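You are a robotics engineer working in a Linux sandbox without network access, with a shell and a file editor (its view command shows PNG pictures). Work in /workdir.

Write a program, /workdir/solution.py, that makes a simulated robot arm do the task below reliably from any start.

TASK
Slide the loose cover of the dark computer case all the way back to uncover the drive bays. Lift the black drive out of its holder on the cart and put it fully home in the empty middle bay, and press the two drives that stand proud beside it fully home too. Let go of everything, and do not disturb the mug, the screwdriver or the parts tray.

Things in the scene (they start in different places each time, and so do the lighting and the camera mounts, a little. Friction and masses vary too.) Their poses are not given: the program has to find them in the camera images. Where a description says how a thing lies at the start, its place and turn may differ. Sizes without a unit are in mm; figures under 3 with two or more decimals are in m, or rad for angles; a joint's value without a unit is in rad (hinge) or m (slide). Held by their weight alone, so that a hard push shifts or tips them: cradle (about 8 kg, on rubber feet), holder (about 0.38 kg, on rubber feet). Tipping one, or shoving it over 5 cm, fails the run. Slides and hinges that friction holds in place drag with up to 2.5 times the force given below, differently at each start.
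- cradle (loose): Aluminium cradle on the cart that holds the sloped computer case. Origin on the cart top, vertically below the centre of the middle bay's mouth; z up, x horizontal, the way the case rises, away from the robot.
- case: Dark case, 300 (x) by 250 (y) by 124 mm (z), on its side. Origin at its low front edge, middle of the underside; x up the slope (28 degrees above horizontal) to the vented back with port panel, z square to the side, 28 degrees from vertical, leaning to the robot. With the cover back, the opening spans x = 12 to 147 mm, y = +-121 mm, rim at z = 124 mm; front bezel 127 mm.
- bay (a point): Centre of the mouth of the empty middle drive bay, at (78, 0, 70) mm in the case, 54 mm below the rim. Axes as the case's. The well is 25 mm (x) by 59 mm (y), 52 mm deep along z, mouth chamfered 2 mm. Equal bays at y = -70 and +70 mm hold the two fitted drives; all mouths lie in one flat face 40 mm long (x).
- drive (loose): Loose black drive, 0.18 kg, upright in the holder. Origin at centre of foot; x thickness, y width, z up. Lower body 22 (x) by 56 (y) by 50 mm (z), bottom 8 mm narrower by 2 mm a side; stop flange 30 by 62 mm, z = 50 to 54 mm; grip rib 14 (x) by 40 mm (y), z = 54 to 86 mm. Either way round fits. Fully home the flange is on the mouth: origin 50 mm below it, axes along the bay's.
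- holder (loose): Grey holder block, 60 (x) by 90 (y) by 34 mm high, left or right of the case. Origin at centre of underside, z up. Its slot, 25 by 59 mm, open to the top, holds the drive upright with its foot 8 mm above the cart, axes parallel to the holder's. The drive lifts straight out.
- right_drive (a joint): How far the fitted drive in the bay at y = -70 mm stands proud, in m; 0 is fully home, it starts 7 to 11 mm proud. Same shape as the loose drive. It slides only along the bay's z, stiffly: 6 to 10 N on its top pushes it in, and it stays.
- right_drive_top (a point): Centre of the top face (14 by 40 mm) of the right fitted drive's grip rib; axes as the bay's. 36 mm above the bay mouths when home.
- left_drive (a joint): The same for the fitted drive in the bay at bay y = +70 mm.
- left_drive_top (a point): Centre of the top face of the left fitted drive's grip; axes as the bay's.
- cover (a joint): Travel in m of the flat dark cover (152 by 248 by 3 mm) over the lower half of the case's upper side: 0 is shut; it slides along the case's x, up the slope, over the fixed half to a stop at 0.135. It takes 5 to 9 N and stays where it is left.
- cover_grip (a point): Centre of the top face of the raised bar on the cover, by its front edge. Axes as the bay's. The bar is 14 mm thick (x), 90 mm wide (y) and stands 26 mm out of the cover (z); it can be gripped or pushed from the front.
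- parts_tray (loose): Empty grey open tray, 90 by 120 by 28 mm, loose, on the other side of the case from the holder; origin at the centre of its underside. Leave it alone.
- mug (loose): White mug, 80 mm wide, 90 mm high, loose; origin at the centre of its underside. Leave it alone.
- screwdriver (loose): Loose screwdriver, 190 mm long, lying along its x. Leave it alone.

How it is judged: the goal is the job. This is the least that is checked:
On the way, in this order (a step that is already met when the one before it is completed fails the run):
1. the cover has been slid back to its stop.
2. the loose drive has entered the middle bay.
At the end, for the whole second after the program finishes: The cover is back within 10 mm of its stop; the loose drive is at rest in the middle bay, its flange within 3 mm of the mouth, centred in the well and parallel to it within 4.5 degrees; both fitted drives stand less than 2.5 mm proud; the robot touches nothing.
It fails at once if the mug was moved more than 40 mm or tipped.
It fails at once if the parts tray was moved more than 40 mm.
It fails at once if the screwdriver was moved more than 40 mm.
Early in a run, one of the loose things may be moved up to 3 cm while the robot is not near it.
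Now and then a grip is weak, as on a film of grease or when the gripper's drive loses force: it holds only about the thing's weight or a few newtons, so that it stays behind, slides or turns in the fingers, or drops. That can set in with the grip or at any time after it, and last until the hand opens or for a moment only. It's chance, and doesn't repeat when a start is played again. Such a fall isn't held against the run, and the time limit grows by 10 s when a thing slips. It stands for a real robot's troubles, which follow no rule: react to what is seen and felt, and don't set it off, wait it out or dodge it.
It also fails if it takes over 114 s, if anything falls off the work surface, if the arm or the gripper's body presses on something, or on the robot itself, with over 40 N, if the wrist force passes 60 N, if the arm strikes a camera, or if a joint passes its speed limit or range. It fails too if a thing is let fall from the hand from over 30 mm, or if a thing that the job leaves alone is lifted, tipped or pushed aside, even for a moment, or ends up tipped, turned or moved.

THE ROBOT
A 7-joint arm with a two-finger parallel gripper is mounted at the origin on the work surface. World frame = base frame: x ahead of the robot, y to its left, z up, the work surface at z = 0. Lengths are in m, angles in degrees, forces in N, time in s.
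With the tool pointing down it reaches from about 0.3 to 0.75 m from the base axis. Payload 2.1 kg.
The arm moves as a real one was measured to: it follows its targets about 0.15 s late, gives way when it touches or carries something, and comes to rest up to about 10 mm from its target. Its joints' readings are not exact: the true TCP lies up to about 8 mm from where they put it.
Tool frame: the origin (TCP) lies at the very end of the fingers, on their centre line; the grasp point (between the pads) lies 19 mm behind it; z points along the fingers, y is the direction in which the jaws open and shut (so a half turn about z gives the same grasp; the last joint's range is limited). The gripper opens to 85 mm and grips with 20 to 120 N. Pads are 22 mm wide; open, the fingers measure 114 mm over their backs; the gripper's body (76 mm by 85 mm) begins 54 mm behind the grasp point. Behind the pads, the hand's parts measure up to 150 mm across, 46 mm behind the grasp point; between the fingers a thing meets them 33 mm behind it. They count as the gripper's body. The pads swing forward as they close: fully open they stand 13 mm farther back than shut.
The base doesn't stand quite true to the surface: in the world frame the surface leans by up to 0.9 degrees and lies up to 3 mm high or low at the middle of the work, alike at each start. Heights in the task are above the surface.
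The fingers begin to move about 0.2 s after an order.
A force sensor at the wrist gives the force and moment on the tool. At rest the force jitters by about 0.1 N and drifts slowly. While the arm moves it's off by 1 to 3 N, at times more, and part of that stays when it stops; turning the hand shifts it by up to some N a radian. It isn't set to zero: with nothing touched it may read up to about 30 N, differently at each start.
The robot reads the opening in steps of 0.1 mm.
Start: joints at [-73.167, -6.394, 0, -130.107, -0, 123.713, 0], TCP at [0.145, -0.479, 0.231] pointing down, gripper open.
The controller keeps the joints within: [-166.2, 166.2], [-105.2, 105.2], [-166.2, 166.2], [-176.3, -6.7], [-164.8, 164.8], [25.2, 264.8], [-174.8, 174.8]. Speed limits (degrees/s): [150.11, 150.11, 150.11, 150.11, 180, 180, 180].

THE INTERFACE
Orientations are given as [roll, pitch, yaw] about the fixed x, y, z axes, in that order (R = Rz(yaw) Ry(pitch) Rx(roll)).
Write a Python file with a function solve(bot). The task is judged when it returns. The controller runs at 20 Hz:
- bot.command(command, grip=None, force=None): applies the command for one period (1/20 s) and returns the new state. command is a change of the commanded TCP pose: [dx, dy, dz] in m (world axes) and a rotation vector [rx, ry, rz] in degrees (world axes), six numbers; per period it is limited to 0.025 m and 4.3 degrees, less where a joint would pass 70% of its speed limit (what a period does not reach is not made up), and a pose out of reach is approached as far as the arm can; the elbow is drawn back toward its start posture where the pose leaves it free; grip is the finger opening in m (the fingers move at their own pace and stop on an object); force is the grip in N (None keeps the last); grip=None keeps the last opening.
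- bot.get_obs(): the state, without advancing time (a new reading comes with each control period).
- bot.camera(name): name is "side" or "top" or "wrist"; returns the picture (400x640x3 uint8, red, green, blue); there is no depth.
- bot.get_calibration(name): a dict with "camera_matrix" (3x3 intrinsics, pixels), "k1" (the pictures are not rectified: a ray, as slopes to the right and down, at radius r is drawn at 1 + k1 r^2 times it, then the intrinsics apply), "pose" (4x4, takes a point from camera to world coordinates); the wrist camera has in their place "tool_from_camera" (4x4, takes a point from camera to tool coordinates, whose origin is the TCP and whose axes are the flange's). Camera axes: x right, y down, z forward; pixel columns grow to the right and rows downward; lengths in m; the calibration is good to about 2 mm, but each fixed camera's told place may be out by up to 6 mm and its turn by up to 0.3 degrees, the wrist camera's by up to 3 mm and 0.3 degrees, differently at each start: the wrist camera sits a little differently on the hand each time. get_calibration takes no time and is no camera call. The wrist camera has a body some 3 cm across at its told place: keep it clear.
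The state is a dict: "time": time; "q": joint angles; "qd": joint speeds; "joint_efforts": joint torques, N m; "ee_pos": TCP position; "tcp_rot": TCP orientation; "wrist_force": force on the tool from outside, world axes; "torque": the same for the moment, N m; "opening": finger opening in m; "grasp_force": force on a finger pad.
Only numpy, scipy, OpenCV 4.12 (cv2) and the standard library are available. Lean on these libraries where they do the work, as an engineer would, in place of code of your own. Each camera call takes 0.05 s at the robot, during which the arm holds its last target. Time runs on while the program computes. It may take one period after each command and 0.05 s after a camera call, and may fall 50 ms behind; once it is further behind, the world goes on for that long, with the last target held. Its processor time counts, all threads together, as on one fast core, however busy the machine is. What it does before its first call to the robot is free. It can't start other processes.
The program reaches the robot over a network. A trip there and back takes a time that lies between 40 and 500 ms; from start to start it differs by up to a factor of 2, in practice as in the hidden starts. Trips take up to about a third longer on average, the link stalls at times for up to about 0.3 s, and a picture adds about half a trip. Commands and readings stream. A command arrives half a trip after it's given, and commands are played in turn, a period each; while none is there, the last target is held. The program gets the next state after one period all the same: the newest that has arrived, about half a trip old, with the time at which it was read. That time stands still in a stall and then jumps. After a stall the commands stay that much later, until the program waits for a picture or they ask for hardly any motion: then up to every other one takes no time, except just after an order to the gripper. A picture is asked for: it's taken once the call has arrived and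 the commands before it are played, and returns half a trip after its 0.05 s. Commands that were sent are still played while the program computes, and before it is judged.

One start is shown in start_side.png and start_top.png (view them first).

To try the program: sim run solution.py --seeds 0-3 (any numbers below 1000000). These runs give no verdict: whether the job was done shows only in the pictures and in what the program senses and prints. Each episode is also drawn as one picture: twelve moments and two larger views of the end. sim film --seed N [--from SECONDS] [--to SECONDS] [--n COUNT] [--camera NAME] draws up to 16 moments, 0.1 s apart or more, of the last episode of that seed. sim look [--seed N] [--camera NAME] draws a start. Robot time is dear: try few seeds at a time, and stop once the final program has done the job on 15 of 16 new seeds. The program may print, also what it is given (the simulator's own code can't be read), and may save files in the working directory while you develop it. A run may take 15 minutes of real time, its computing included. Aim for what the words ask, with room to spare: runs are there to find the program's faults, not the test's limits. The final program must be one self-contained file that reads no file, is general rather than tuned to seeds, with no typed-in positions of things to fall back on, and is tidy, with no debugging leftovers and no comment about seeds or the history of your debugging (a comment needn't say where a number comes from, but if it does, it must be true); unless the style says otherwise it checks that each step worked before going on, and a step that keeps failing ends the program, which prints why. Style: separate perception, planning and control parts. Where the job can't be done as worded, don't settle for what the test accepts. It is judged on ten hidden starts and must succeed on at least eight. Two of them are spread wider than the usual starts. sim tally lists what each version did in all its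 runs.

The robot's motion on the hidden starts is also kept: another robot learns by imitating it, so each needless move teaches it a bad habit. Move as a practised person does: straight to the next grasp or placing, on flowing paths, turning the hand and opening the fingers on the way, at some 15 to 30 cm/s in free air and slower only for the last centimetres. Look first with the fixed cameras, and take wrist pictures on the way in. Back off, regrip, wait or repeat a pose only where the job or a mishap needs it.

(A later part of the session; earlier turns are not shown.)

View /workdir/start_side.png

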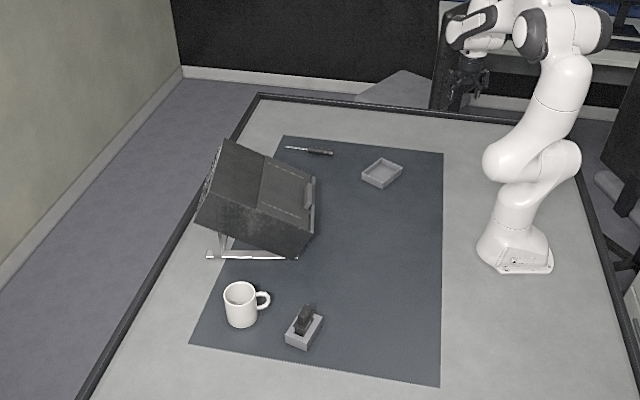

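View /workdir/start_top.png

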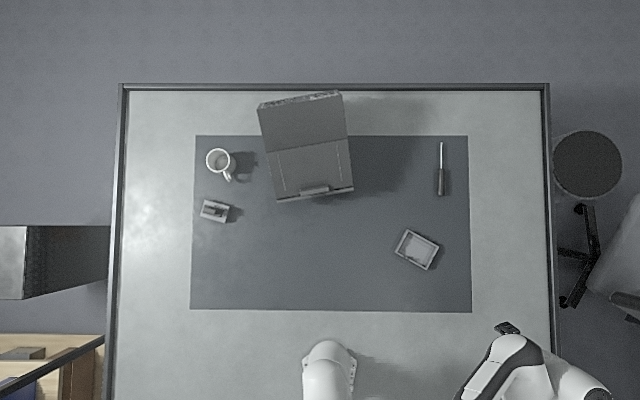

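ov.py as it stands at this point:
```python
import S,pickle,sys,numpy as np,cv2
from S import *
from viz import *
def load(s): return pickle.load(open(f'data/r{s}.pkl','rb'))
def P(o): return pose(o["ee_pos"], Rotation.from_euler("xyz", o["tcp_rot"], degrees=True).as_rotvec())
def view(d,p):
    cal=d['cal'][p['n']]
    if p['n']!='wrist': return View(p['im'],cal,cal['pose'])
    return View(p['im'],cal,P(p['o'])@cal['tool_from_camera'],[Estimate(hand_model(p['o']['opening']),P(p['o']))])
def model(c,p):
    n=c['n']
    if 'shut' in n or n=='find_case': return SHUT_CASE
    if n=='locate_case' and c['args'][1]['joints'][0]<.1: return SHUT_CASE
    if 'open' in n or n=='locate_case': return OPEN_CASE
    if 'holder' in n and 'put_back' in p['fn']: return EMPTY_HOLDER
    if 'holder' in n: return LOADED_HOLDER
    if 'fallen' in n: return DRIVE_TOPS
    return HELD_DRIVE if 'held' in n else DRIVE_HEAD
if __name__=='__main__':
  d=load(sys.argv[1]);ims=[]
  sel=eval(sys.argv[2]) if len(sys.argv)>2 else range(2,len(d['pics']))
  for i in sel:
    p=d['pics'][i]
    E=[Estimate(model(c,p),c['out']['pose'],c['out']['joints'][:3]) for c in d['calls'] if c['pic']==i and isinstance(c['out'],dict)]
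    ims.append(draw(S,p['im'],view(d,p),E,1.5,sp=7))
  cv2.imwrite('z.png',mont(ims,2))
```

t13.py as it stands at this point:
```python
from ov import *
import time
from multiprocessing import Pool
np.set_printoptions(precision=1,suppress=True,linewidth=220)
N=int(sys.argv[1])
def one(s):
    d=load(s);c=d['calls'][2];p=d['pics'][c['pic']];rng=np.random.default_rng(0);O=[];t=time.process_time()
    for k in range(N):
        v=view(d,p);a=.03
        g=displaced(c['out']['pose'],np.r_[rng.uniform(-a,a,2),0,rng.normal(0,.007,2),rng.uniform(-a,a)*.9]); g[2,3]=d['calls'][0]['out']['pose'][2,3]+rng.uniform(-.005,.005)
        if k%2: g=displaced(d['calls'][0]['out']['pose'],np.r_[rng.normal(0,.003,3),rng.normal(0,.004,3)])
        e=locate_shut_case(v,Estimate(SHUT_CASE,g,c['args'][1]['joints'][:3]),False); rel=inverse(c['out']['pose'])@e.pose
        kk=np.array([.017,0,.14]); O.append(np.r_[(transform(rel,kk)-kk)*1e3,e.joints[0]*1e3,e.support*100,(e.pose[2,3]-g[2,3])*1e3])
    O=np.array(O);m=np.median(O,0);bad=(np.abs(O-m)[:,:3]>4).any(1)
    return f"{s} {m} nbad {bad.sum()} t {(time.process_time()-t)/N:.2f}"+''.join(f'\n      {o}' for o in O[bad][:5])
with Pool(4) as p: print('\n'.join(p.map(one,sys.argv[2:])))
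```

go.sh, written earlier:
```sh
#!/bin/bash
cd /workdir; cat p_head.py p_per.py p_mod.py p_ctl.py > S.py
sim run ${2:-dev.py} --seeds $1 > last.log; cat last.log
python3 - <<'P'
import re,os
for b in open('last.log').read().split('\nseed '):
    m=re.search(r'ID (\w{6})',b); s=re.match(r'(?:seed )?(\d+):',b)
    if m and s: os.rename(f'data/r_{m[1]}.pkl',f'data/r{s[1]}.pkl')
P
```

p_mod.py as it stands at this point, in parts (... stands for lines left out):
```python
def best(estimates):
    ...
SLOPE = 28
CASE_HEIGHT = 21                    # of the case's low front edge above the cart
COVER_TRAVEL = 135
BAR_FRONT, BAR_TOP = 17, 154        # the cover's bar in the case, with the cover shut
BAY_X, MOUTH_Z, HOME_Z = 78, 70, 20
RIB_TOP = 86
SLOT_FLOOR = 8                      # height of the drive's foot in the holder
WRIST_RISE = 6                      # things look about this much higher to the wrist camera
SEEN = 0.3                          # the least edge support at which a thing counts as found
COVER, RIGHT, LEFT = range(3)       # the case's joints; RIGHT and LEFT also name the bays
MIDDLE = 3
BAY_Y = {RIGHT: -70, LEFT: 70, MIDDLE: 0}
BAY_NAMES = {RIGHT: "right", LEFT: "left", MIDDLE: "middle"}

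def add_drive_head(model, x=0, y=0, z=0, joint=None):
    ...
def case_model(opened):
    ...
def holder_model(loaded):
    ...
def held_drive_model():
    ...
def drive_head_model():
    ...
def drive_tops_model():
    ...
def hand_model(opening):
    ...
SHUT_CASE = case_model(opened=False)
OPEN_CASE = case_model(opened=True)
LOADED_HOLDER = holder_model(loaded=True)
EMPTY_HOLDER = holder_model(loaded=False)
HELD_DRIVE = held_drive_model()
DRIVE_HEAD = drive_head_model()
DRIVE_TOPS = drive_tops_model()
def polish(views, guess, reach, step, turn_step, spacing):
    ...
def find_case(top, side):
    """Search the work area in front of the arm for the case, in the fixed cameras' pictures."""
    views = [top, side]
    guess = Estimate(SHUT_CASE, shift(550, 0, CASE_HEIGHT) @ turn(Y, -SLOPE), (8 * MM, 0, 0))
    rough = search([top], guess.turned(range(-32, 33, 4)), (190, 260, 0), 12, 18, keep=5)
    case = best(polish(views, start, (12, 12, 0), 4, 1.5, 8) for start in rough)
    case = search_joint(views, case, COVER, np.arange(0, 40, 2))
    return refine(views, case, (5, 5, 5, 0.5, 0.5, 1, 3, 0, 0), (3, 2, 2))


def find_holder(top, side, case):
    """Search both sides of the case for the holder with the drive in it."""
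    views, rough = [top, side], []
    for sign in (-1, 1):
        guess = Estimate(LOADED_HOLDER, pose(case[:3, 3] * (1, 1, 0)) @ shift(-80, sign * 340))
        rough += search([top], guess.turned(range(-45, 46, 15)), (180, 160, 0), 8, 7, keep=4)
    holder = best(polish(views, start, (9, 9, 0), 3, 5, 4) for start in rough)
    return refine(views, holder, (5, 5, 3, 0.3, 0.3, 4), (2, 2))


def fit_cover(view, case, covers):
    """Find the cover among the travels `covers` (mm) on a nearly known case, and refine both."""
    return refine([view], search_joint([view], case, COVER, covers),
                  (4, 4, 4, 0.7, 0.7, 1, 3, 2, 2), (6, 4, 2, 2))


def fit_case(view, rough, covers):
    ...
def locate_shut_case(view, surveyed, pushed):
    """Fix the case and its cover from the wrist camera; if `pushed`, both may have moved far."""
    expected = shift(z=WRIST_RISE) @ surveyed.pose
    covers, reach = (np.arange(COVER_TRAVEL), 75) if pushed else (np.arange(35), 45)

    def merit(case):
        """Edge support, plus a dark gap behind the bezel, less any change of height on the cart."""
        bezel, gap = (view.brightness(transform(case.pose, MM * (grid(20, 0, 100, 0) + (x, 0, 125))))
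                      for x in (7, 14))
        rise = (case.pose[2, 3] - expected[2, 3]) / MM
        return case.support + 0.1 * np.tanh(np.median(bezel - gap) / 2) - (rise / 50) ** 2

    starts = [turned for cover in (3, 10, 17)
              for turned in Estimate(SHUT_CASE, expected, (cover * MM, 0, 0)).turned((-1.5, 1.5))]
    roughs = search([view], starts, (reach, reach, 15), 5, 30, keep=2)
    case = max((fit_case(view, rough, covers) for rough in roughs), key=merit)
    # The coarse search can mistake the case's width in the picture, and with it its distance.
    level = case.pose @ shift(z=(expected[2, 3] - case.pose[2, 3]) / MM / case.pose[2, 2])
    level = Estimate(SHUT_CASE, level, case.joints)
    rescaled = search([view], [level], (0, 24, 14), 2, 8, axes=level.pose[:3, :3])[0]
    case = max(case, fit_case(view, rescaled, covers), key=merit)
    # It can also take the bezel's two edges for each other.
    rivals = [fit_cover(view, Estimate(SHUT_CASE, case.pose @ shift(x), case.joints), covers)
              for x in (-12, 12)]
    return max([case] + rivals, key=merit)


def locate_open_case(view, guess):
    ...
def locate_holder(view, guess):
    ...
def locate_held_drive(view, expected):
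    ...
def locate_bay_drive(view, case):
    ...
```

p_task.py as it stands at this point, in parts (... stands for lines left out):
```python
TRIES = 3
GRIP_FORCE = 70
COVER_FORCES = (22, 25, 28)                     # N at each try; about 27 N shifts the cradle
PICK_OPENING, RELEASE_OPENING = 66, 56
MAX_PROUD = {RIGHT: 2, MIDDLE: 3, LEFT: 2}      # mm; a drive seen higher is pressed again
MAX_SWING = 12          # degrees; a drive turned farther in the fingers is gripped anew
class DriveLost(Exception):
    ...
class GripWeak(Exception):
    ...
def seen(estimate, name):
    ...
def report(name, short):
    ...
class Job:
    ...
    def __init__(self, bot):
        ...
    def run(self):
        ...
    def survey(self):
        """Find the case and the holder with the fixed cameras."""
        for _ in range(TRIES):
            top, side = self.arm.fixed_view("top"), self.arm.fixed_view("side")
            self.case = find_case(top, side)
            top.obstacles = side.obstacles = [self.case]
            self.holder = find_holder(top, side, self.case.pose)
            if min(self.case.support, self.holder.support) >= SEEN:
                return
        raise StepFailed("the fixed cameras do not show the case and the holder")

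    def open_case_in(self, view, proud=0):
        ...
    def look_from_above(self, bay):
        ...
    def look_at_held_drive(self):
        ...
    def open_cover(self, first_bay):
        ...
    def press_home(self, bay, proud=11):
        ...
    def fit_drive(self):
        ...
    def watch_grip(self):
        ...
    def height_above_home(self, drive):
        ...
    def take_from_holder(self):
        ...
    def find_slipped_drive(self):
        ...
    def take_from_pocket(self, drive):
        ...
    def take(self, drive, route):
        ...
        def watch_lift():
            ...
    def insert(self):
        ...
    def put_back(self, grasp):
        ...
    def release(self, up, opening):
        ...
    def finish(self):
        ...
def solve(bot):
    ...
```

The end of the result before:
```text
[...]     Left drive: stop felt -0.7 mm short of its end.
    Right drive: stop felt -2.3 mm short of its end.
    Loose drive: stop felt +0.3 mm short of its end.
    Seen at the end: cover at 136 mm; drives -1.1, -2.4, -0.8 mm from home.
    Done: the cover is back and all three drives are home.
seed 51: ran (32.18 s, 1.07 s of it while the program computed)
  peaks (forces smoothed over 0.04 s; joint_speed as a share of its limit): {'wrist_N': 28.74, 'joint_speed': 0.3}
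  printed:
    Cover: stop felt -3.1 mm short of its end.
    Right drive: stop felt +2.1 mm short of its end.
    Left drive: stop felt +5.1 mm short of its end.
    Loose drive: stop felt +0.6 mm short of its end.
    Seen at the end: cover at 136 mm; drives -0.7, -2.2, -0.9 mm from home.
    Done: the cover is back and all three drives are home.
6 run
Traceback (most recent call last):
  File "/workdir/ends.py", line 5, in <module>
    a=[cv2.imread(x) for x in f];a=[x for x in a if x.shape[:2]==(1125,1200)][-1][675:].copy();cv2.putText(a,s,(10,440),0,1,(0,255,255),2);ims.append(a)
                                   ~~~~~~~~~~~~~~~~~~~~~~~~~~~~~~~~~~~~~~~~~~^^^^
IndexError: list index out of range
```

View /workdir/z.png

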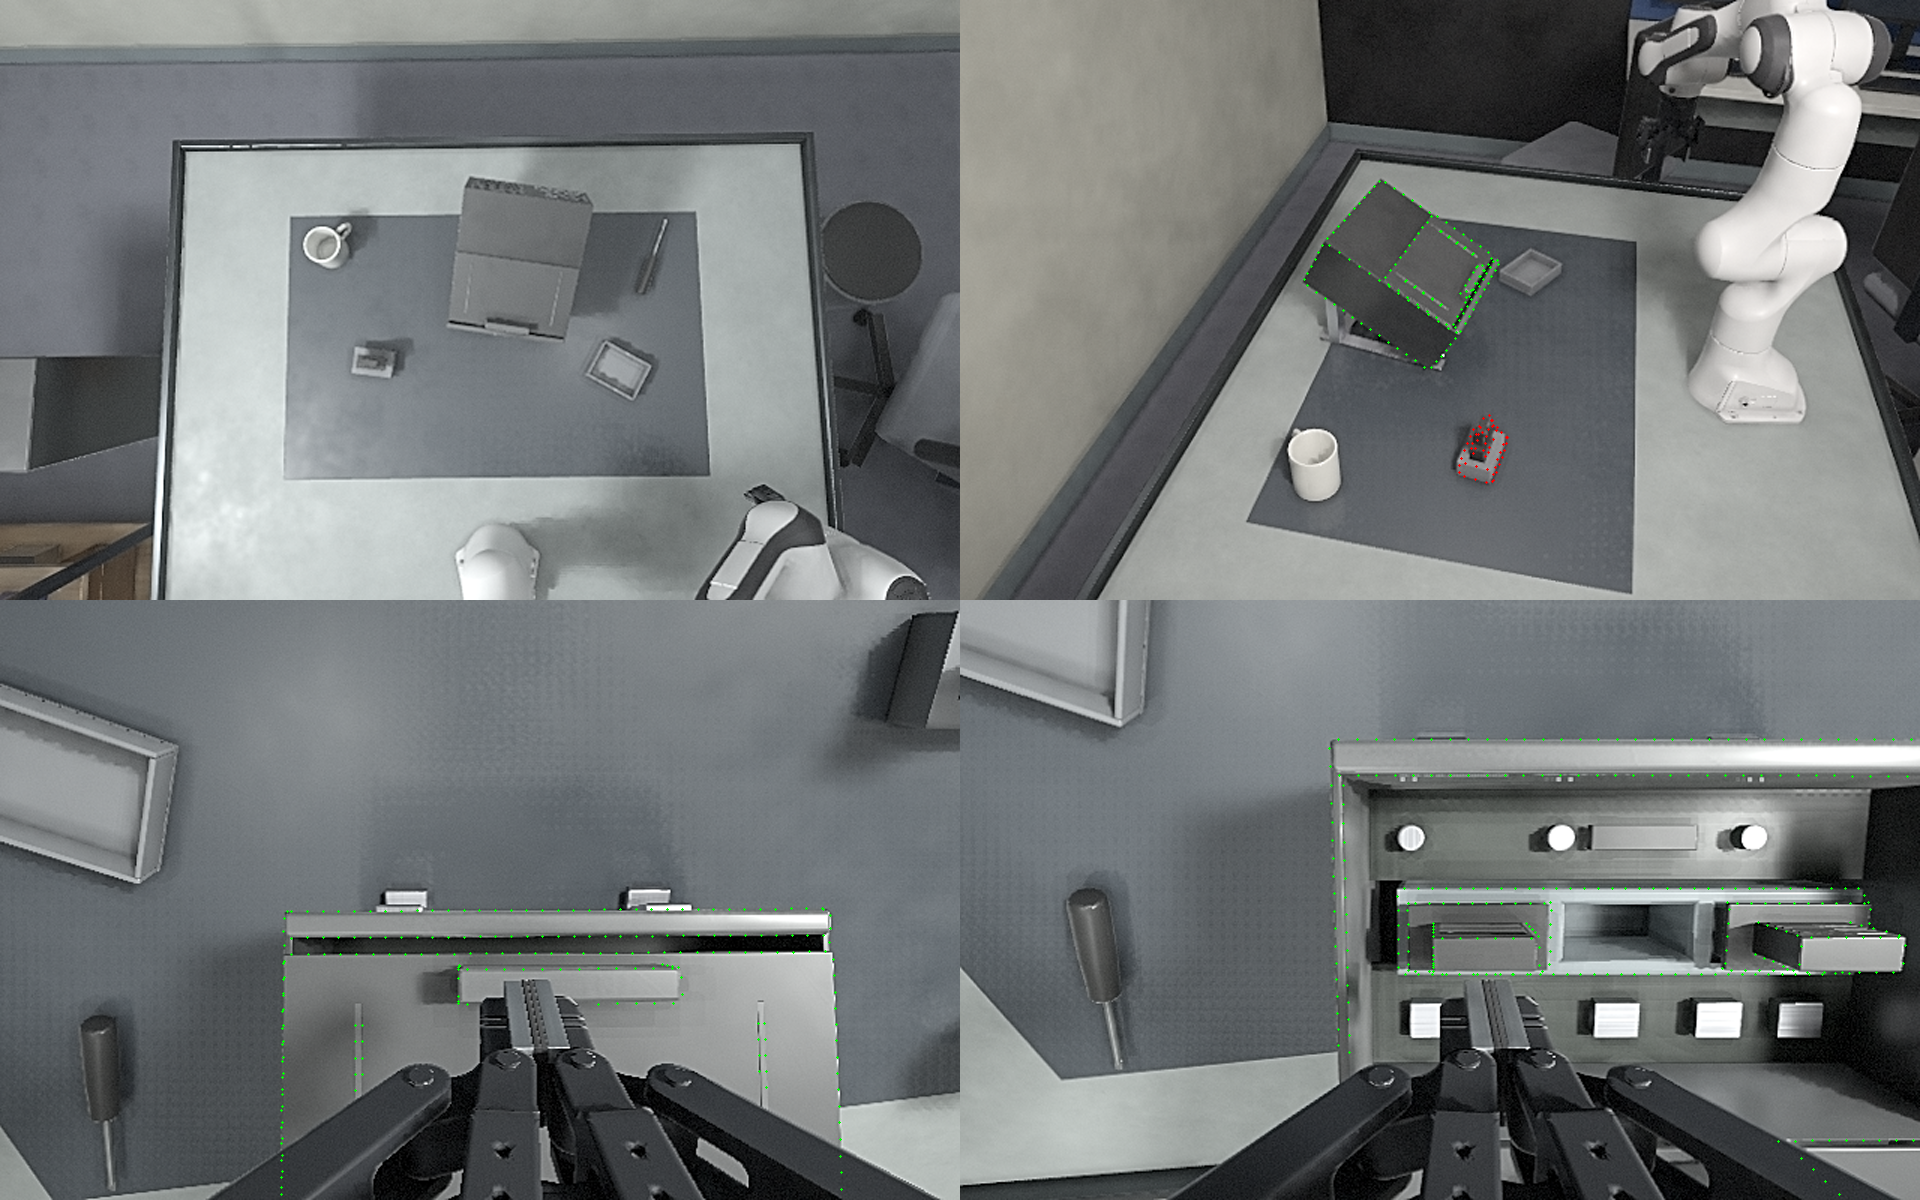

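```bash
cd /workdir; cat grab.py; cat > grab2.py <<'E'
import pickle,hashlib
def solve(bot):
    d=dict(cal={c:bot.get_calibration(c) for c in('top','side','wrist')},pics=[dict(n=c,im=bot.camera(c)) for c in('top','side')])
    h=hashlib.md5(d['pics'][0]['im'].tobytes()).hexdigest()[:6]; print('ID',h)
    pickle.dump(d,open(f'/workdir/data/r_{h}.pkl','wb'))
E
./go.sh 48,100-123 grab2.py >/dev/null; ls data | tr '\n' ' '
```

```text
import numpy as np, cv2, pickle, time, os, hashlib
def solve(bot):
    d={}
    d['obs']=bot.get_obs()
    for c in ['top','side','wrist']:
        d[c]=bot.camera(c); d[c+'_cal']=bot.get_calibration(c)
    n=len(os.listdir('data'))
    h=hashlib.md5(d['top'].tobytes()).hexdigest()[:6]
    pickle.dump(d,open(f'data/s_{h}.pkl','wb'))
    print(h)
ex1.pkl keep_r10.pkl keep_r2.pkl keep_r3.pkl keep_r4.pkl keep_r8.pkl r0.pkl r1.pkl r10.pkl r100.pkl r101.pkl r102.pkl r103.pkl r104.pkl r105.pkl r106.pkl r107.pkl r108.pkl r109.pkl r11.pkl r110.pkl r111.pkl r112.pkl r113.pkl r114.pkl r115.pkl r116.pkl r117.pkl r118.pkl r119.pkl r120.pkl r121.pkl r122.pkl r123.pkl r2.pkl r28.pkl r3.pkl r4.pkl r40.pkl r48.pkl r5.pkl r6.pkl r7.pkl r8.pkl r9.pkl r902.pkl r903.pkl r904.pkl r905.pkl r906.pkl r907.pkl r908.pkl r909.pkl s0.pkl s1.pkl s10.pkl s11.pkl s12.pkl s13.pkl s2.pkl s3.pkl s4.pkl s5.pkl s6.pkl s7.pkl s8.pkl s9.pkl
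```

```bash
cd /workdir; cat > t23.py <<'E'
from ov import *
import time
from multiprocessing import Pool
np.set_printoptions(precision=1,suppress=True,linewidth=220)
def one(s):
    d=load(s);t=time.process_time();top,side=view(d,d['pics'][0]),view(d,d['pics'][1])
    c=find_case(top,side); top.obstacles=side.obstacles=[c]; h=find_holder(top,side,c.pose);t=time.process_time()-t
    yaw=lambda e:np.degrees(np.arctan2(e.pose[1,0],e.pose[0,0]))
    txt=f"{s} case {c.support:.2f} {c.pose[:3,3]*1e3} {yaw(c):.0f} cov {c.joints[0]*1e3:.0f} | holder {h.support:.2f} ({top.support(h):.2f} {side.support(h):.2f}) {(h.pose[:3,3]-c.pose[:3,3]*(1,1,0))*1e3} {yaw(h):.0f} t {t:.2f}"
    top.obstacles=side.obstacles=[]
    return txt,min(c.support,h.support),[draw(S,d['pics'][i]['im'],v,[c,h],1.5,sp=4) for i,v in enumerate((top,side))]
with Pool(4) as p: R=p.map(one,sys.argv[1:])
for r in R: print(r[0])
R.sort(key=lambda r:r[1]);print('worst',[r[0].split()[0] for r in R[:3]]);cv2.imwrite('z.png',mont(sum((r[2] for r in R[:3]),[]),2))
E
python3 t23.py 48 28 40 $(seq 0 11) $(seq 100 123)
```

View /workdir/z.png

```text
48 case 0.72 [618.6  99.5  21.6] 4 cov 10 | holder 0.00 (0.10 0.00) [  14. -174.    0.] -5 t 0.73
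28 case 0.79 [543.4 143.2  25.2] -9 cov 11 | holder 0.54 (0.50 0.59) [-122.1 -342.7   -0.1] 21 t 0.54
40 case 0.70 [548.  -31.8  23.2] -9 cov 7 | holder 0.52 (0.62 0.43) [-115.   308.5   -2.9] -7 t 0.54
0 case 0.56 [512.1 -96.8  19.3] -9 cov 7 | holder 0.58 (0.54 0.62) [-113.3 -284.5   -0.6] 12 t 0.57
1 case 0.63 [558.8 133.3  26.4] 10 cov 11 | holder 0.48 (0.73 0.23) [-110.3 -355.     0.6] -4 t 0.55
2 case 0.78 [571.9  75.4  20.8] -8 cov 13 | holder 0.55 (0.65 0.45) [-110.6 -297.7   -1.4] -20 t 0.63
3 case 0.80 [553.2  81.7  26. ] 2 cov 9 | holder 0.50 (0.48 0.53) [ -77.9 -313.4    3.4] -14 t 0.57
4 case 0.77 [548.5 -57.6  21.8] -9 cov 9 | holder 0.57 (0.63 0.51) [-114.1 -318.6    1.4] -14 t 0.56
5 case 0.75 [478.5 -15.4  22.9] -4 cov 12 | holder 0.64 (0.71 0.57) [-146.4  280.4   -1.4] -21 t 0.58
6 case 0.64 [492.7 -28.2  24.4] -2 cov 8 | holder 0.61 (0.51 0.70) [-87.1 327.1   0.2] -6 t 0.60
7 case 0.69 [481.5 -85.4  23.4] -6 cov 8 | holder 0.60 (0.60 0.60) [ -99.7 -346.5    0.8] 13 t 0.55
8 case 0.71 [574.8 114.6  25.6] 6 cov 5 | holder 0.56 (0.54 0.59) [-81.  273.4   1. ] -4 t 0.62
9 case 0.66 [587.8 -19.7  15.5] 6 cov 8 | holder 0.49 (0.61 0.36) [-119.7  345.2    0.5] 17 t 0.52
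10 case 0.67 [499.4 -94.2  19.4] -7 cov 7 | holder 0.63 (0.67 0.60) [-136.1 -280.    -1.6] 13 t 0.54
11 case 0.55 [462.8 -96.5  21.4] -9 cov 18 | holder 0.48 (0.44 0.51) [-103.9  318.8   -0.6] -17 t 0.49
100 case 0.71 [559.5  17.7  18.7] -9 cov 11 | holder 0.46 (0.60 0.33) [-105.9  299.2    1.1] 15 t 0.52
101 case 0.71 [575.   99.8  26.9] 2 cov 11 | holder 0.48 (0.73 0.24) [-109.1 -312.5    1.2] -6 t 0.58
102 case 0.51 [467.4 -73.2  20.7] -4 cov 7 | holder 0.39 (0.62 0.17) [ -69.5 -329.8    1.1] 4 t 0.48
103 case 0.61 [483.1 -72.2  24.9] 8 cov 10 | holder 0.54 (0.55 0.52) [-84.6 317.2   2.4] 5 t 0.61
104 case 0.75 [610.3  -7.3  26.3] -7 cov 8 | holder 0.68 (0.67 0.70) [-134.2  298.8    1.1] -4 t 0.64
105 case 0.47 [589.2  69.6  22.5] -0 cov -2 | holder 0.33 (0.47 0.18) [-115.7 -354.    -1.2] -4 t 0.50
106 case 0.73 [485.5 -77.1  25.5] -1 cov 3 | holder 0.60 (0.65 0.54) [-110.   327.6   -0.7] -14 t 0.53
107 case 0.64 [530.8 -93.7  22.7] 5 cov 13 | holder 0.45 (0.50 0.41) [-135.6 -297.3   -0.1] 21 t 0.58
108 case 0.68 [523.1 -75.6  21. ] -3 cov 11 | holder 0.50 (0.49 0.50) [-129.3 -319.9   -1.6] 20 t 0.51
109 case 0.74 [537.2  -5.8  13.6] -3 cov 2 | holder 0.50 (0.68 0.33) [-108.5  270.    -1.3] 0 t 0.49
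110 case 0.62 [506.  -21.   26.7] 0 cov 10 | holder 0.54 (0.33 0.74) [-134.6  315.4    1.7] 9 t 0.53
111 case 0.65 [ 589.  -101.6   22.7] 3 cov 13 | holder 0.50 (0.41 0.58) [-79.9 319.9   0.1] 21 t 0.58
112 case 0.54 [531.2  12.7  26.8] -10 cov 4 | holder 0.47 (0.61 0.32) [-111.1  277.5    0.2] -10 t 0.52
113 case 0.70 [635.6  90.1  22.9] 3 cov 4 | holder 0.55 (0.65 0.45) [-111.3 -277.     3.9] -14 t 0.59
114 case 0.72 [597.4 -67.4  21.7] 4 cov 9 | holder 0.63 (0.62 0.64) [-112.7  344.    -2.7] 1 t 0.58
115 case 0.56 [545.9 -78.1  22.4] 7 cov 12 | holder 0.32 (0.52 0.13) [-137.5 -318.9    0.4] -4 t 0.61
116 case 0.73 [562.3  91.6  26.1] 9 cov 2 | holder 0.50 (0.53 0.47) [-100.2 -332.8    1.5] 2 t 0.59
117 case 0.74 [623.8  61.6  20.8] -3 cov 9 | holder 0.59 (0.69 0.50) [-144.5 -288.1   -0.4] -4 t 0.60
118 case 0.76 [533.6 118.8  24.2] -6 cov 6 | holder 0.61 (0.62 0.60) [-133.9 -331.1    2.7] 17 t 0.74
119 case 0.70 [491.   56.6  18.5] -7 cov 10 | holder 0.58 (0.56 0.60) [-118.5  273.4   -2.7] -21 t 0.59
120 case 0.66 [654.7   3.9  22.4] 3 cov 10 | holder 0.51 (0.65 0.37) [-126.3  342.9    1.2] -6 t 0.55
121 case 0.52 [507.5 -14.9  20.3] 2 cov 10 | holder 0.41 (0.69 0.13) [-146.4 -320.    -1.8] -6 t 0.52
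122 case 0.65 [548.8 -54.8  26.1] -6 cov 20 | holder 0.57 (0.46 0.69) [-103.2  318.9   -0.3] -20 t 0.50
123 case 0.64 [628.9 -88.6  24.7] -6 cov 7 | holder 0.53 (0.42 0.63) [-103.5 -277.2    0.5] -14 t 0.48
worst ['48', '115', '105']
```

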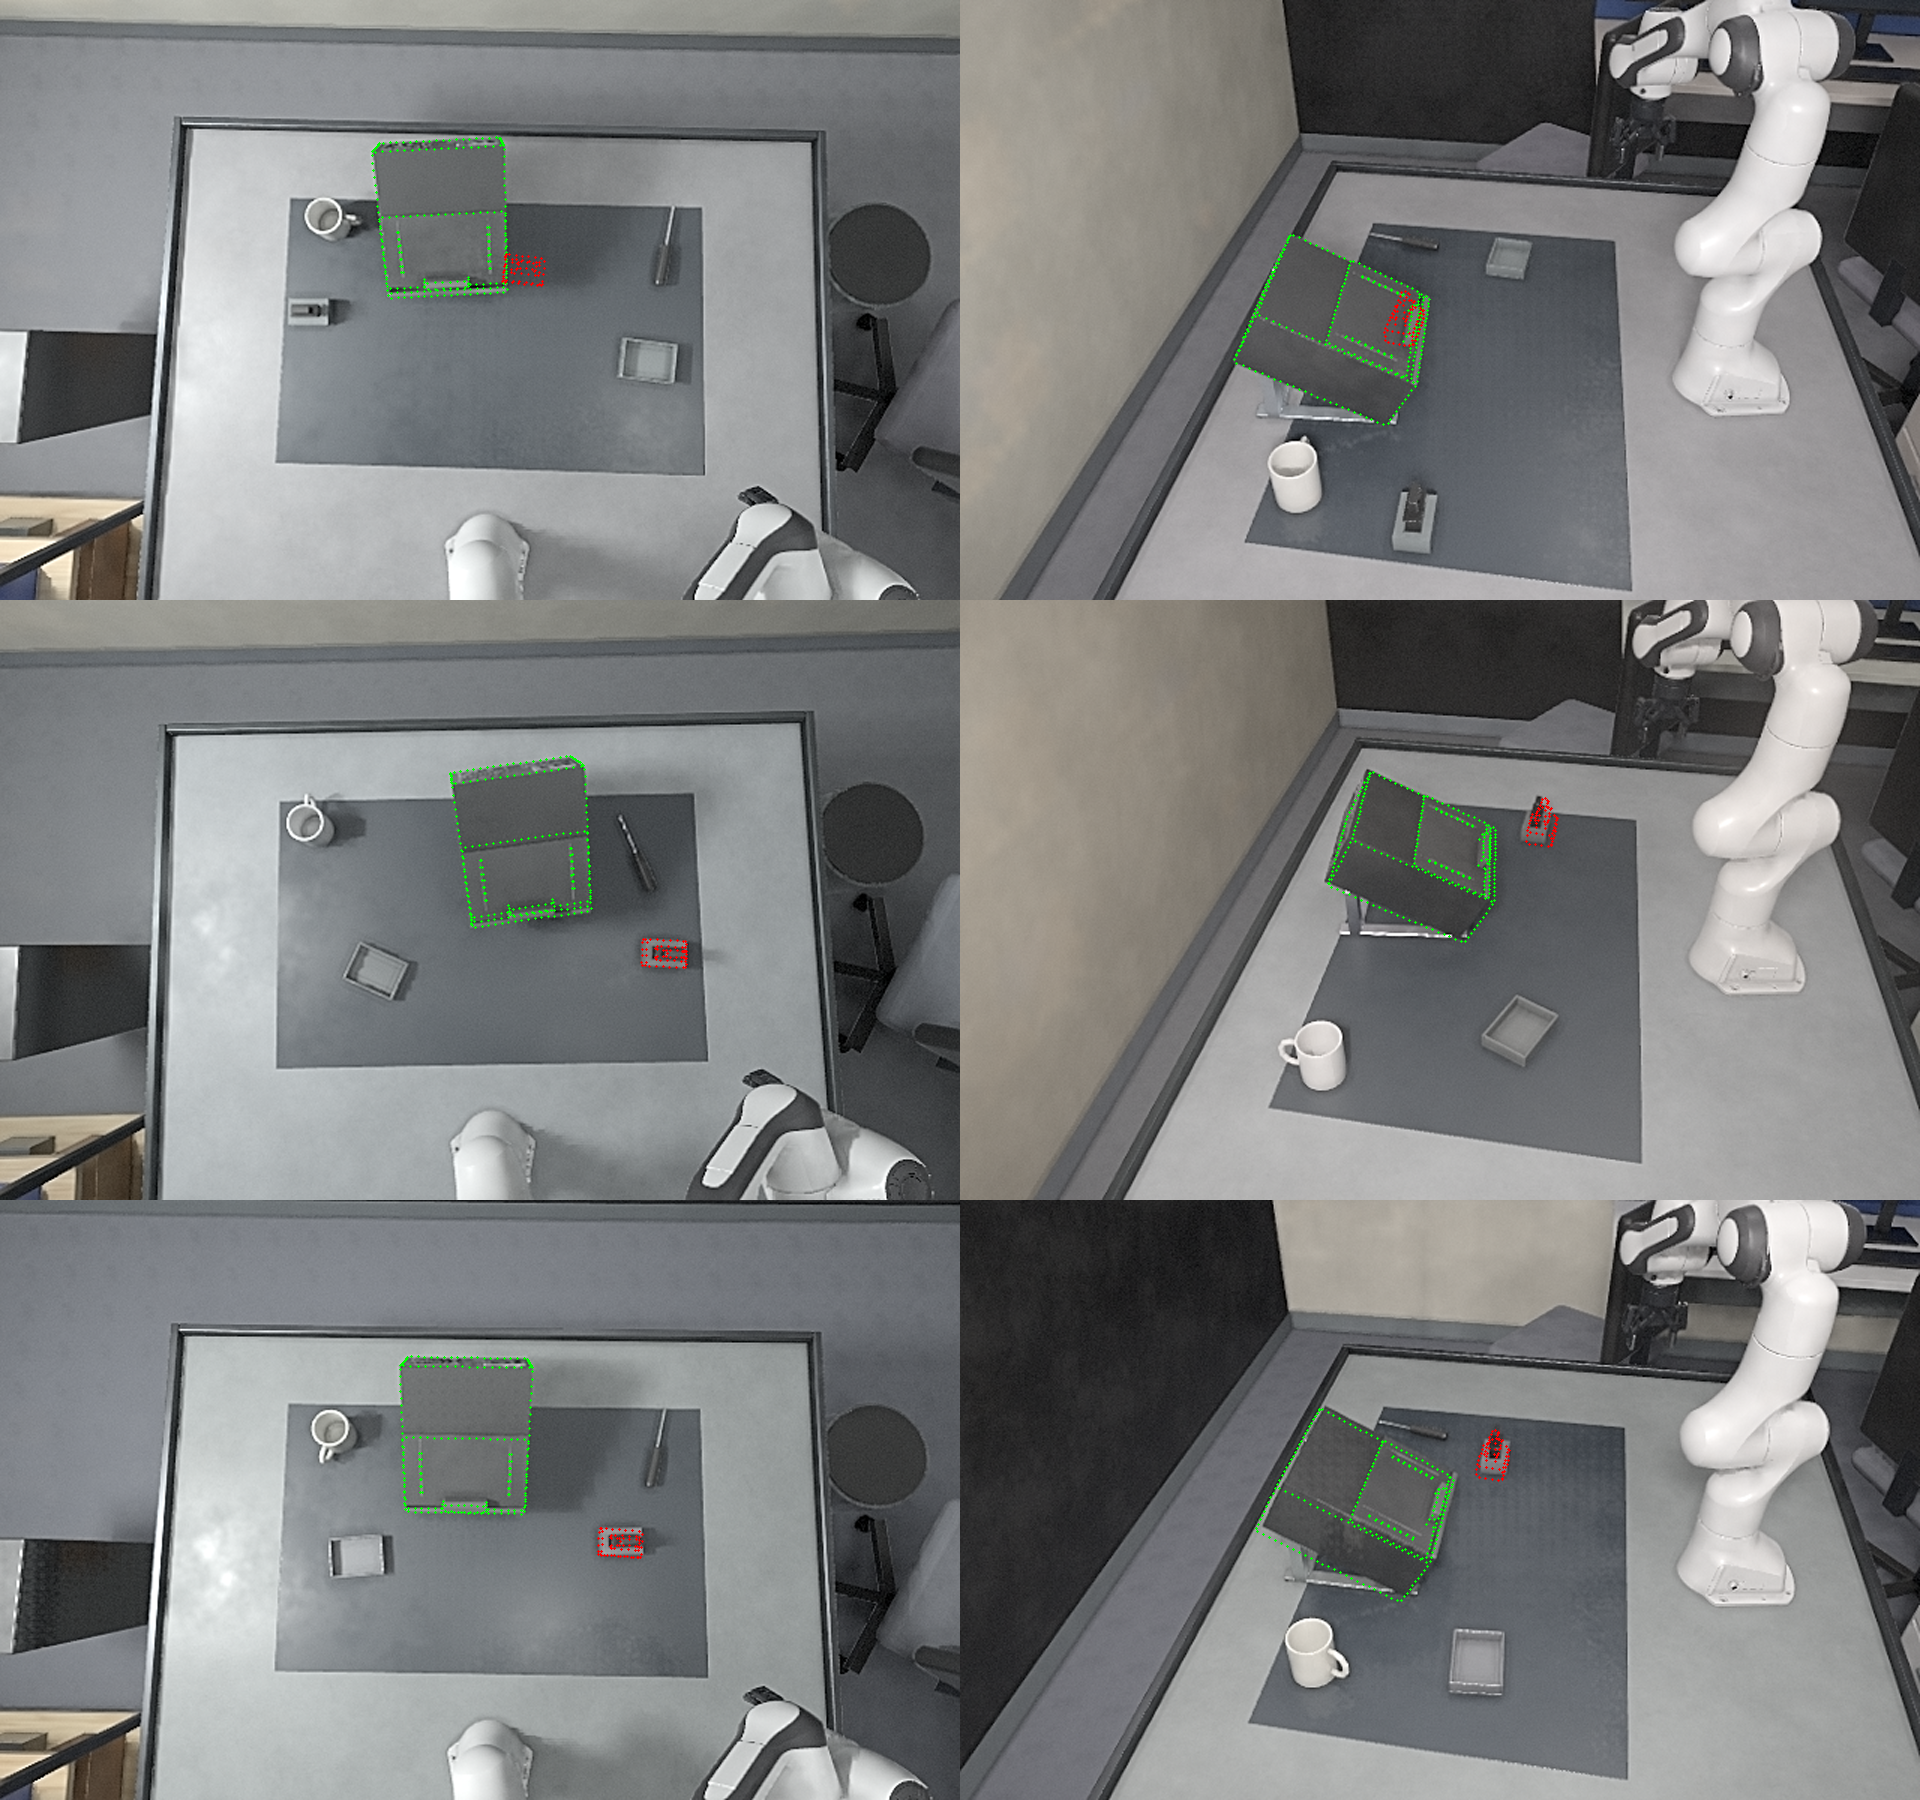

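```bash
cd /workdir; cat > t24.py <<'E'
from ov import *
import time
from multiprocessing import Pool
np.set_printoptions(precision=2,suppress=True,linewidth=220)
def contrast(v,h):
    block=v.brightness(transform(h.pose,MM*np.array([(x,y,34) for x in(-24,0,24) for y in(-39,39)]+[(x,y,34) for x in(-24,24) for y in(-15,15)])))
    drive=v.brightness(transform(h.pose,MM*np.array([(x,y,62) for x in(-8,0,8) for y in(-18,0,18)])))
    return np.median(block)-np.median(drive)
def one(s):
    d=load(s);top,side=view(d,d['pics'][0]),view(d,d['pics'][1])
    c=find_case(top,side); top.obstacles=side.obstacles=[c]; case=c.pose;out=[];t=time.process_time()
    for sign in (-1,1):
        guess = Estimate(LOADED_HOLDER, pose(case[:3, 3] * (1, 1, 0)) @ shift(-80, sign * 340))
        for k,r in enumerate(search([top], guess.turned(range(-45, 46, 15)), (180, 160, 0), 8, 7, keep=10)):
            h=polish([top],r,(6,6,0),2,5,4); g=polish([side],h,(14,14,0),2,5,4)
            out.append((k,r.support,h.support,g.support,contrast(top,h),contrast(side,g),*((h.pose[:2,3]-case[:2,3])*1e3)))
    out=np.array(out);m=out[:,2]+out[:,3]+.2*np.tanh(out[:,4]/2);i=m.argmax();far=np.linalg.norm(out[:,6:]-out[i,6:],axis=1)>40
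    return f"{s} {out[i]} | others max top {out[far,2].max():.2f} side {out[far,3].max():.2f} con {out[far,4].max():.1f} margin {m[i]-m[far].max():.2f} t {time.process_time()-t:.2f}"
with Pool(4) as p: print('\n'.join(p.map(one,sys.argv[1:])))
E
python3 t24.py 48 28 40 $(seq 0 11) $(seq 100 123)
```

```text
48 [  0.     0.62   0.72   0.59   3.6    3.75 -94.   318.  ] | others max top 0.40 side 0.35 con 1.8 margin 0.81 t 0.41
28 [   0.      0.57    0.83    0.69    2.52    3.59 -124.   -332.  ] | others max top 0.32 side 0.21 con 0.4 margin 1.15 t 0.49
40 [   0.      0.47    0.66    0.69    2.51    4.04 -116.    308.  ] | others max top 0.41 side 0.95 con 0.3 margin 0.26 t 0.45
0 [   0.      0.55    0.73    0.69    3.15    3.87 -110.   -286.  ] | others max top 0.42 side 0.36 con 2.3 margin 0.97 t 0.40
1 [   0.      0.56    0.79    0.53    3.17    3.4  -110.   -354.  ] | others max top 0.47 side 0.37 con 1.0 margin 0.73 t 0.43
2 [   0.      0.49    0.76    0.62    2.25    3.18 -112.   -298.  ] | others max top 0.47 side 0.37 con 0.7 margin 0.94 t 0.42
3 [   0.      0.55    0.78    0.64    2.9     3.59  -78.   -310.  ] | others max top 0.42 side 0.28 con 0.6 margin 1.04 t 0.47
4 [   0.      0.55    0.72    0.64    2.28    2.37 -116.   -318.  ] | others max top 0.38 side 0.53 con 0.2 margin 0.77 t 0.49
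5 [   0.      0.5     0.72    0.65    3.35    4.04 -144.    280.  ] | others max top 0.44 side 0.39 con 0.9 margin 0.83 t 0.75
6 [  0.     0.53   0.72   0.7    3.35   3.68 -88.   322.  ] | others max top 0.49 side 0.85 con 1.0 margin 0.50 t 0.41
7 [   0.      0.49    0.68    0.66    3.11    2.74 -102.   -346.  ] | others max top 0.52 side 0.39 con 1.9 margin 0.87 t 0.41
8 [  0.     0.6    0.7    0.65   3.21   3.94 -80.   276.  ] | others max top 0.44 side 0.37 con 1.1 margin 0.81 t 0.41
9 [   0.      0.49    0.72    0.68    4.46    4.28 -118.    346.  ] | others max top 0.44 side 0.32 con 2.1 margin 0.96 t 0.43
10 [   0.      0.54    0.72    0.63    2.88    3.17 -136.   -278.  ] | others max top 0.47 side 0.28 con 0.6 margin 0.93 t 0.45
11 [   0.      0.45    0.68    0.61    2.71    3.56 -116.    322.  ] | others max top 0.43 side 0.43 con 1.2 margin 0.66 t 0.42
100 [   0.      0.57    0.7     0.64    2.33    3.73 -110.    300.  ] | others max top 0.45 side 0.37 con 1.0 margin 0.82 t 0.40
101 [   0.      0.51    0.75    0.69    2.79    4.1  -110.   -312.  ] | others max top 0.43 side 0.28 con 0.7 margin 1.01 t 0.46
102 [   0.      0.55    0.7     0.43    2.66    3.58  -72.   -332.  ] | others max top 0.44 side 0.33 con 0.3 margin 0.62 t 0.39
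103 [  0.     0.51   0.78   0.62   4.02   4.08 -80.   318.  ] | others max top 0.39 side 0.37 con 0.7 margin 0.95 t 0.42
104 [   0.      0.61    0.72    0.7     4.04    4.76 -132.    300.  ] | others max top 0.44 side 0.36 con 0.6 margin 0.89 t 0.45
105 [   0.      0.59    0.71    0.54    3.45    4.1  -112.   -352.  ] | others max top 0.38 side 0.69 con 0.3 margin 0.51 t 0.47
106 [   0.      0.5     0.67    0.61    2.78    4.33 -108.    328.  ] | others max top 0.37 side 0.51 con 0.8 margin 0.68 t 0.44
107 [   0.      0.42    0.68    0.61    3.44    4.26 -138.   -296.  ] | others max top 0.49 side 0.54 con 1.4 margin 0.61 t 0.58
108 [   0.      0.55    0.72    0.64    3.68    4.8  -134.   -322.  ] | others max top 0.48 side 0.26 con 0.4 margin 0.89 t 0.44
109 [   0.      0.55    0.72    0.51    3.16    1.79 -108.    268.  ] | others max top 0.49 side 0.32 con 1.2 margin 0.65 t 0.43
110 [   0.      0.58    0.66    0.77    2.83    4.51 -142.    326.  ] | others max top 0.45 side 0.90 con 0.3 margin 0.50 t 0.44
111 [  0.     0.54   0.75   0.58   3.15   3.34 -86.   318.  ] | others max top 0.47 side 0.40 con 0.7 margin 0.72 t 0.42
112 [   0.      0.5     0.68    0.62    2.77    3.33 -110.    278.  ] | others max top 0.39 side 0.37 con 0.7 margin 0.85 t 0.44
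113 [   0.      0.63    0.78    0.62    2.25    3.82 -112.   -278.  ] | others max top 0.49 side 0.24 con 1.0 margin 0.90 t 0.44
114 [   0.      0.55    0.76    0.68    3.91    4.52 -116.    342.  ] | others max top 0.51 side 0.46 con 0.7 margin 0.88 t 0.44
115 [   0.      0.55    0.73    0.68    2.93    3.26 -136.   -316.  ] | others max top 0.39 side 0.37 con 0.7 margin 0.95 t 0.44
116 [   0.      0.57    0.75    0.63    2.66    4.69 -104.   -332.  ] | others max top 0.44 side 0.26 con 1.5 margin 0.93 t 0.47
117 [   0.      0.55    0.76    0.63    3.22    3.5  -144.   -288.  ] | others max top 0.46 side 0.80 con 1.6 margin 0.53 t 0.41
118 [   0.      0.58    0.76    0.64    2.25    3.3  -134.   -330.  ] | others max top 0.44 side 0.31 con 1.2 margin 0.89 t 0.46
119 [   0.      0.44    0.62    0.7     3.35    4.1  -120.    272.  ] | others max top 0.40 side 0.84 con 0.7 margin 0.33 t 0.47
120 [   0.      0.52    0.75    0.67    2.93    4.76 -126.    342.  ] | others max top 0.51 side 0.33 con 0.3 margin 0.86 t 0.51
121 [   0.      0.51    0.78    0.57    2.64    2.94 -146.   -322.  ] | others max top 0.45 side 0.27 con 1.3 margin 0.84 t 0.45
122 [   0.      0.55    0.68    0.71    2.63    4.69 -108.    328.  ] | others max top 0.46 side 0.34 con 0.4 margin 0.79 t 0.44
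123 [   0.      0.52    0.68    0.71    1.95    2.13  -94.   -270.  ] | others max top 0.55 side 0.35 con 1.3 margin 0.78 t 0.40
```

```bash
cd /workdir; python3 - <<'E'
def sub(f,a,b,n=1):
    s=open(f).read(); assert s.count(a)==n,(f,a,s.count(a)); open(f,'w').write(s.replace(a,b))
s=open('p_mod.py').read()
a=s.index("def find_holder"); b=s.index("def fit_cover")
s=s[:a]+'''def find_holder(top, case):
    """Search both sides of the case for the holder with the drive in it, in the top picture."""

    def merit(holder):
        """Edge support, plus the drive being darker than the block around it."""
        rim = [(x, y, 34) for x in (-24, 24) for y in (-39, -15, 15, 39)]
        block, drive = (np.median(top.brightness(transform(holder.pose, MM * np.array(points))))
                        for points in (rim, grid(8, 8, 16, 0) + (0, 0, 62)))
        return holder.support + 0.15 * np.tanh((block - drive) / 2)

    roughs = []
    for sign in (-1, 1):
        guess = Estimate(LOADED_HOLDER, pose(case[:3, 3] * (1, 1, 0)) @ shift(-80, sign * 340))
        roughs += search([top], guess.turned(range(-45, 46, 15)), (180, 160, 0), 8, 7, keep=4)
    return max((polish([top], rough, (6, 6, 0), 2, 5, 4) for rough in roughs), key=merit)


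'''+s[b:]
open('p_mod.py','w').write(s)
m='p_mod.py'
sub(m,"shift(550, 0, CASE_HEIGHT)","shift(560, 0, CASE_HEIGHT)");sub(m,"(190, 260, 0)","(215, 260, 0)")
sub(m,"    expected = shift(z=WRIST_RISE) @ surveyed.pose\n","    expected = surveyed.pose.copy()\n    expected[2, 3] = (CASE_HEIGHT + WRIST_RISE) * MM\n")
sub(m,"WRIST_RISE = 6                      # things look about this much higher to the wrist camera","WRIST_RISE = 8                      # things look about this much higher from the wrist camera")
sub('p_task.py','''            top.obstacles = side.obstacles = [self.case]
            self.holder = find_holder(top, side, self.case.pose)''','''            top.obstacles.append(self.case)
            self.holder = find_holder(top, self.case.pose)''')
sub('t23.py','find_holder(top,side,c.pose)','find_holder(top,c.pose)')
E
cat p_head.py p_per.py p_mod.py p_plan.py p_ctl.py p_task.py > S.py; python3 t23.py 48 28 40 $(seq 0 11) $(seq 100 123) | cut -c1-120; sed -i 's/g\[2,3\])\*1e3/.029)*1e3/' t13.py;  python3 t13.py 100 40 28 $(seq 0 11)
```

```text
48 case 0.72 [618.7  99.5  21.7] 4 cov 10 | holder 0.72 (0.64 0.24) [-94. 318.   0.] 0 t 0.57
28 case 0.78 [543.1 143.3  25.8] -9 cov 11 | holder 0.79 (0.70 0.25) [-124. -332.    0.] 20 t 0.56
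40 case 0.70 [548.3 -31.8  23.2] -9 cov 7 | holder 0.65 (0.63 0.27) [-118.  308.    0.] -10 t 0.52
0 case 0.56 [512.  -96.8  19.3] -9 cov 8 | holder 0.73 (0.71 0.47) [-110. -286.    0.] 10 t 0.59
1 case 0.63 [558.5 133.4  26.4] 10 cov 12 | holder 0.80 (0.72 0.23) [-110. -356.    0.] -5 t 0.54
2 case 0.78 [572.   75.3  20.7] -8 cov 13 | holder 0.76 (0.73 0.44) [-112. -298.    0.] -20 t 0.51
3 case 0.80 [553.7  81.   24.5] 2 cov 9 | holder 0.73 (0.63 0.21) [ -78. -310.    0.] -15 t 0.55
4 case 0.76 [548.5 -57.3  21.5] -8 cov 9 | holder 0.74 (0.63 0.36) [-116. -318.    0.] -15 t 0.56
5 case 0.74 [478.3 -15.3  22.9] -4 cov 13 | holder 0.74 (0.68 0.43) [-144.  280.    0.] -20 t 0.51
6 case 0.65 [492.  -28.3  24.5] -2 cov 9 | holder 0.69 (0.58 0.39) [-86. 322.   0.] -5 t 0.58
7 case 0.66 [482.1 -87.1  21.8] -6 cov 8 | holder 0.67 (0.62 0.49) [-102. -344.    0.] 10 t 0.55
8 case 0.71 [575.  114.5  25.5] 6 cov 5 | holder 0.69 (0.58 0.39) [-80. 276.   0.] -5 t 0.51
9 case 0.66 [588.  -19.7  15.5] 6 cov 7 | holder 0.73 (0.64 0.28) [-118.  344.    0.] 15 t 0.56
10 case 0.67 [500.2 -98.5  15.9] -7 cov 6 | holder 0.73 (0.65 0.62) [-136. -274.    0.] 15 t 0.53
11 case 0.58 [470.9 -98.3  23.9] -9 cov 10 | holder 0.67 (0.59 0.19) [-124.  324.    0.] -20 t 0.49
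100 case 0.71 [559.5  17.5  18.6] -9 cov 11 | holder 0.70 (0.61 0.30) [-106.  300.    0.] 15 t 0.58
101 case 0.72 [574.8  99.8  26.9] 2 cov 11 | holder 0.75 (0.68 0.28) [-110. -312.    0.] -10 t 0.57
102 case 0.49 [468.1 -74.3  20.3] -4 cov 5 | holder 0.73 (0.59 0.18) [ -72. -332.    0.] 0 t 0.52
103 case 0.63 [483.6 -72.5  24.5] 8 cov 9 | holder 0.78 (0.71 0.15) [-80. 318.   0.] 5 t 0.57
104 case 0.74 [610.4  -7.4  26.3] -7 cov 8 | holder 0.70 (0.57 0.60) [-132.  300.    0.] -5 t 0.55
105 case 0.46 [587.2  70.3  22.3] -0 cov 0 | holder 0.66 (0.62 0.17) [-112. -352.    0.] 0 t 0.53
106 case 0.73 [485.6 -77.1  25.5] -1 cov 3 | holder 0.67 (0.68 0.45) [-108.  328.    0.] -15 t 0.58
107 case 0.64 [531.  -93.7  22.6] 5 cov 12 | holder 0.65 (0.58 0.21) [-138. -294.    0.] 25 t 0.53
108 case 0.70 [522.4 -75.5  21.8] -3 cov 11 | holder 0.72 (0.58 0.47) [-130. -322.    0.] 20 t 0.53
109 case 0.72 [537.8  -6.   13.3] -3 cov 2 | holder 0.71 (0.65 0.27) [-108.  268.    0.] 0 t 0.54
110 case 0.62 [506.1 -20.9  26.8] 0 cov 10 | holder 0.68 (0.58 0.15) [-142.  326.    0.] 10 t 0.58
111 case 0.66 [ 589.6 -101.4   23.5] 3 cov 13 | holder 0.75 (0.72 0.23) [-88. 318.   0.] 20 t 0.52
112 case 0.53 [531.6  12.   25.2] -10 cov 3 | holder 0.67 (0.63 0.29) [-110.  278.    0.] -10 t 0.55
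113 case 0.72 [635.3  90.8  24. ] 2 cov 4 | holder 0.76 (0.73 0.19) [-112. -274.    0.] -15 t 0.55
114 case 0.70 [599.1 -67.6  21.2] 4 cov 8 | holder 0.75 (0.67 0.37) [-118.  342.    0.] -5 t 0.54
115 case 0.56 [545.1 -78.   22.4] 7 cov 13 | holder 0.71 (0.55 0.11) [-138. -320.    0.] -5 t 0.58
116 case 0.73 [561.8  91.7  26. ] 9 cov 2 | holder 0.73 (0.68 0.25) [-104. -332.    0.] 0 t 0.57
117 case 0.72 [624.3  61.5  19.7] -3 cov 8 | holder 0.76 (0.66 0.47) [-146. -288.    0.] -5 t 0.54
118 case 0.75 [533.4 118.8  24.4] -6 cov 6 | holder 0.75 (0.75 0.40) [-134. -330.    0.] 20 t 0.57
119 case 0.69 [491.1  56.   17.9] -7 cov 10 | holder 0.57 (0.46 0.61) [-120.  274.    0.] -20 t 0.57
120 case 0.66 [655.6   3.7  21.7] 3 cov 10 | holder 0.73 (0.70 0.41) [-126.  344.    0.] -5 t 0.51
121 case 0.52 [507.9 -14.9  20.2] 2 cov 9 | holder 0.80 (0.69 0.08) [-146. -322.    0.] -5 t 0.49
122 case 0.56 [549.5 -54.4  24.1] -6 cov 7 | holder 0.70 (0.66 0.12) [-110.  330.    0.] -20 t 0.58
123 case 0.65 [628.6 -88.6  24.9] -6 cov 7 | holder 0.68 (0.61 0.31) [ -94. -274.    0.] -10 t 0.53
worst ['105', '102', '121']
40 [-0.2 -0.1 -0.7  7.6 69.6 -2.4] nbad 0 t 0.31
28 [-2.5 -0.1 -0.4 11.5 77.2 -2.3] nbad 0 t 0.31
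0 [-0.3 -0.2  8.1  6.9 83.5  3.1] nbad 0 t 0.32
1 [-0.5  4.7  6.8 11.  80.1  0.2] nbad 0 t 0.32
2 [-0.2 -0.9  3.9 13.4 82.2 -0.6] nbad 0 t 0.32
3 [-0.2 -0.7  5.   9.5 84.2  0.8] nbad 0 t 0.33
4 [-0.1  1.7  1.7  7.9 77.8 -1. ] nbad 0 t 0.31
5 [-0.2  1.4  0.  12.7 79.3 -2.1] nbad 0 t 0.30
6 [-0.   0.1 -0.   8.5 71.   3.1] nbad 0 t 0.30
7 [-1.7  0.7 -0.   8.1 81.3  1.9] nbad 0 t 0.33
8 [-0.  -0.   0.2  4.5 75.4  0.1] nbad 0 t 0.33
9 [ 0.   1.3 -0.2 13.7 77.   0.1] nbad 0 t 0.33
10 [ 0.   0.5 -0.   5.8 80.1  0.3] nbad 0 t 0.31
11 [10.2 -0.  -0.7  9.4 73.5 -0.3] nbad 0 t 0.30
```

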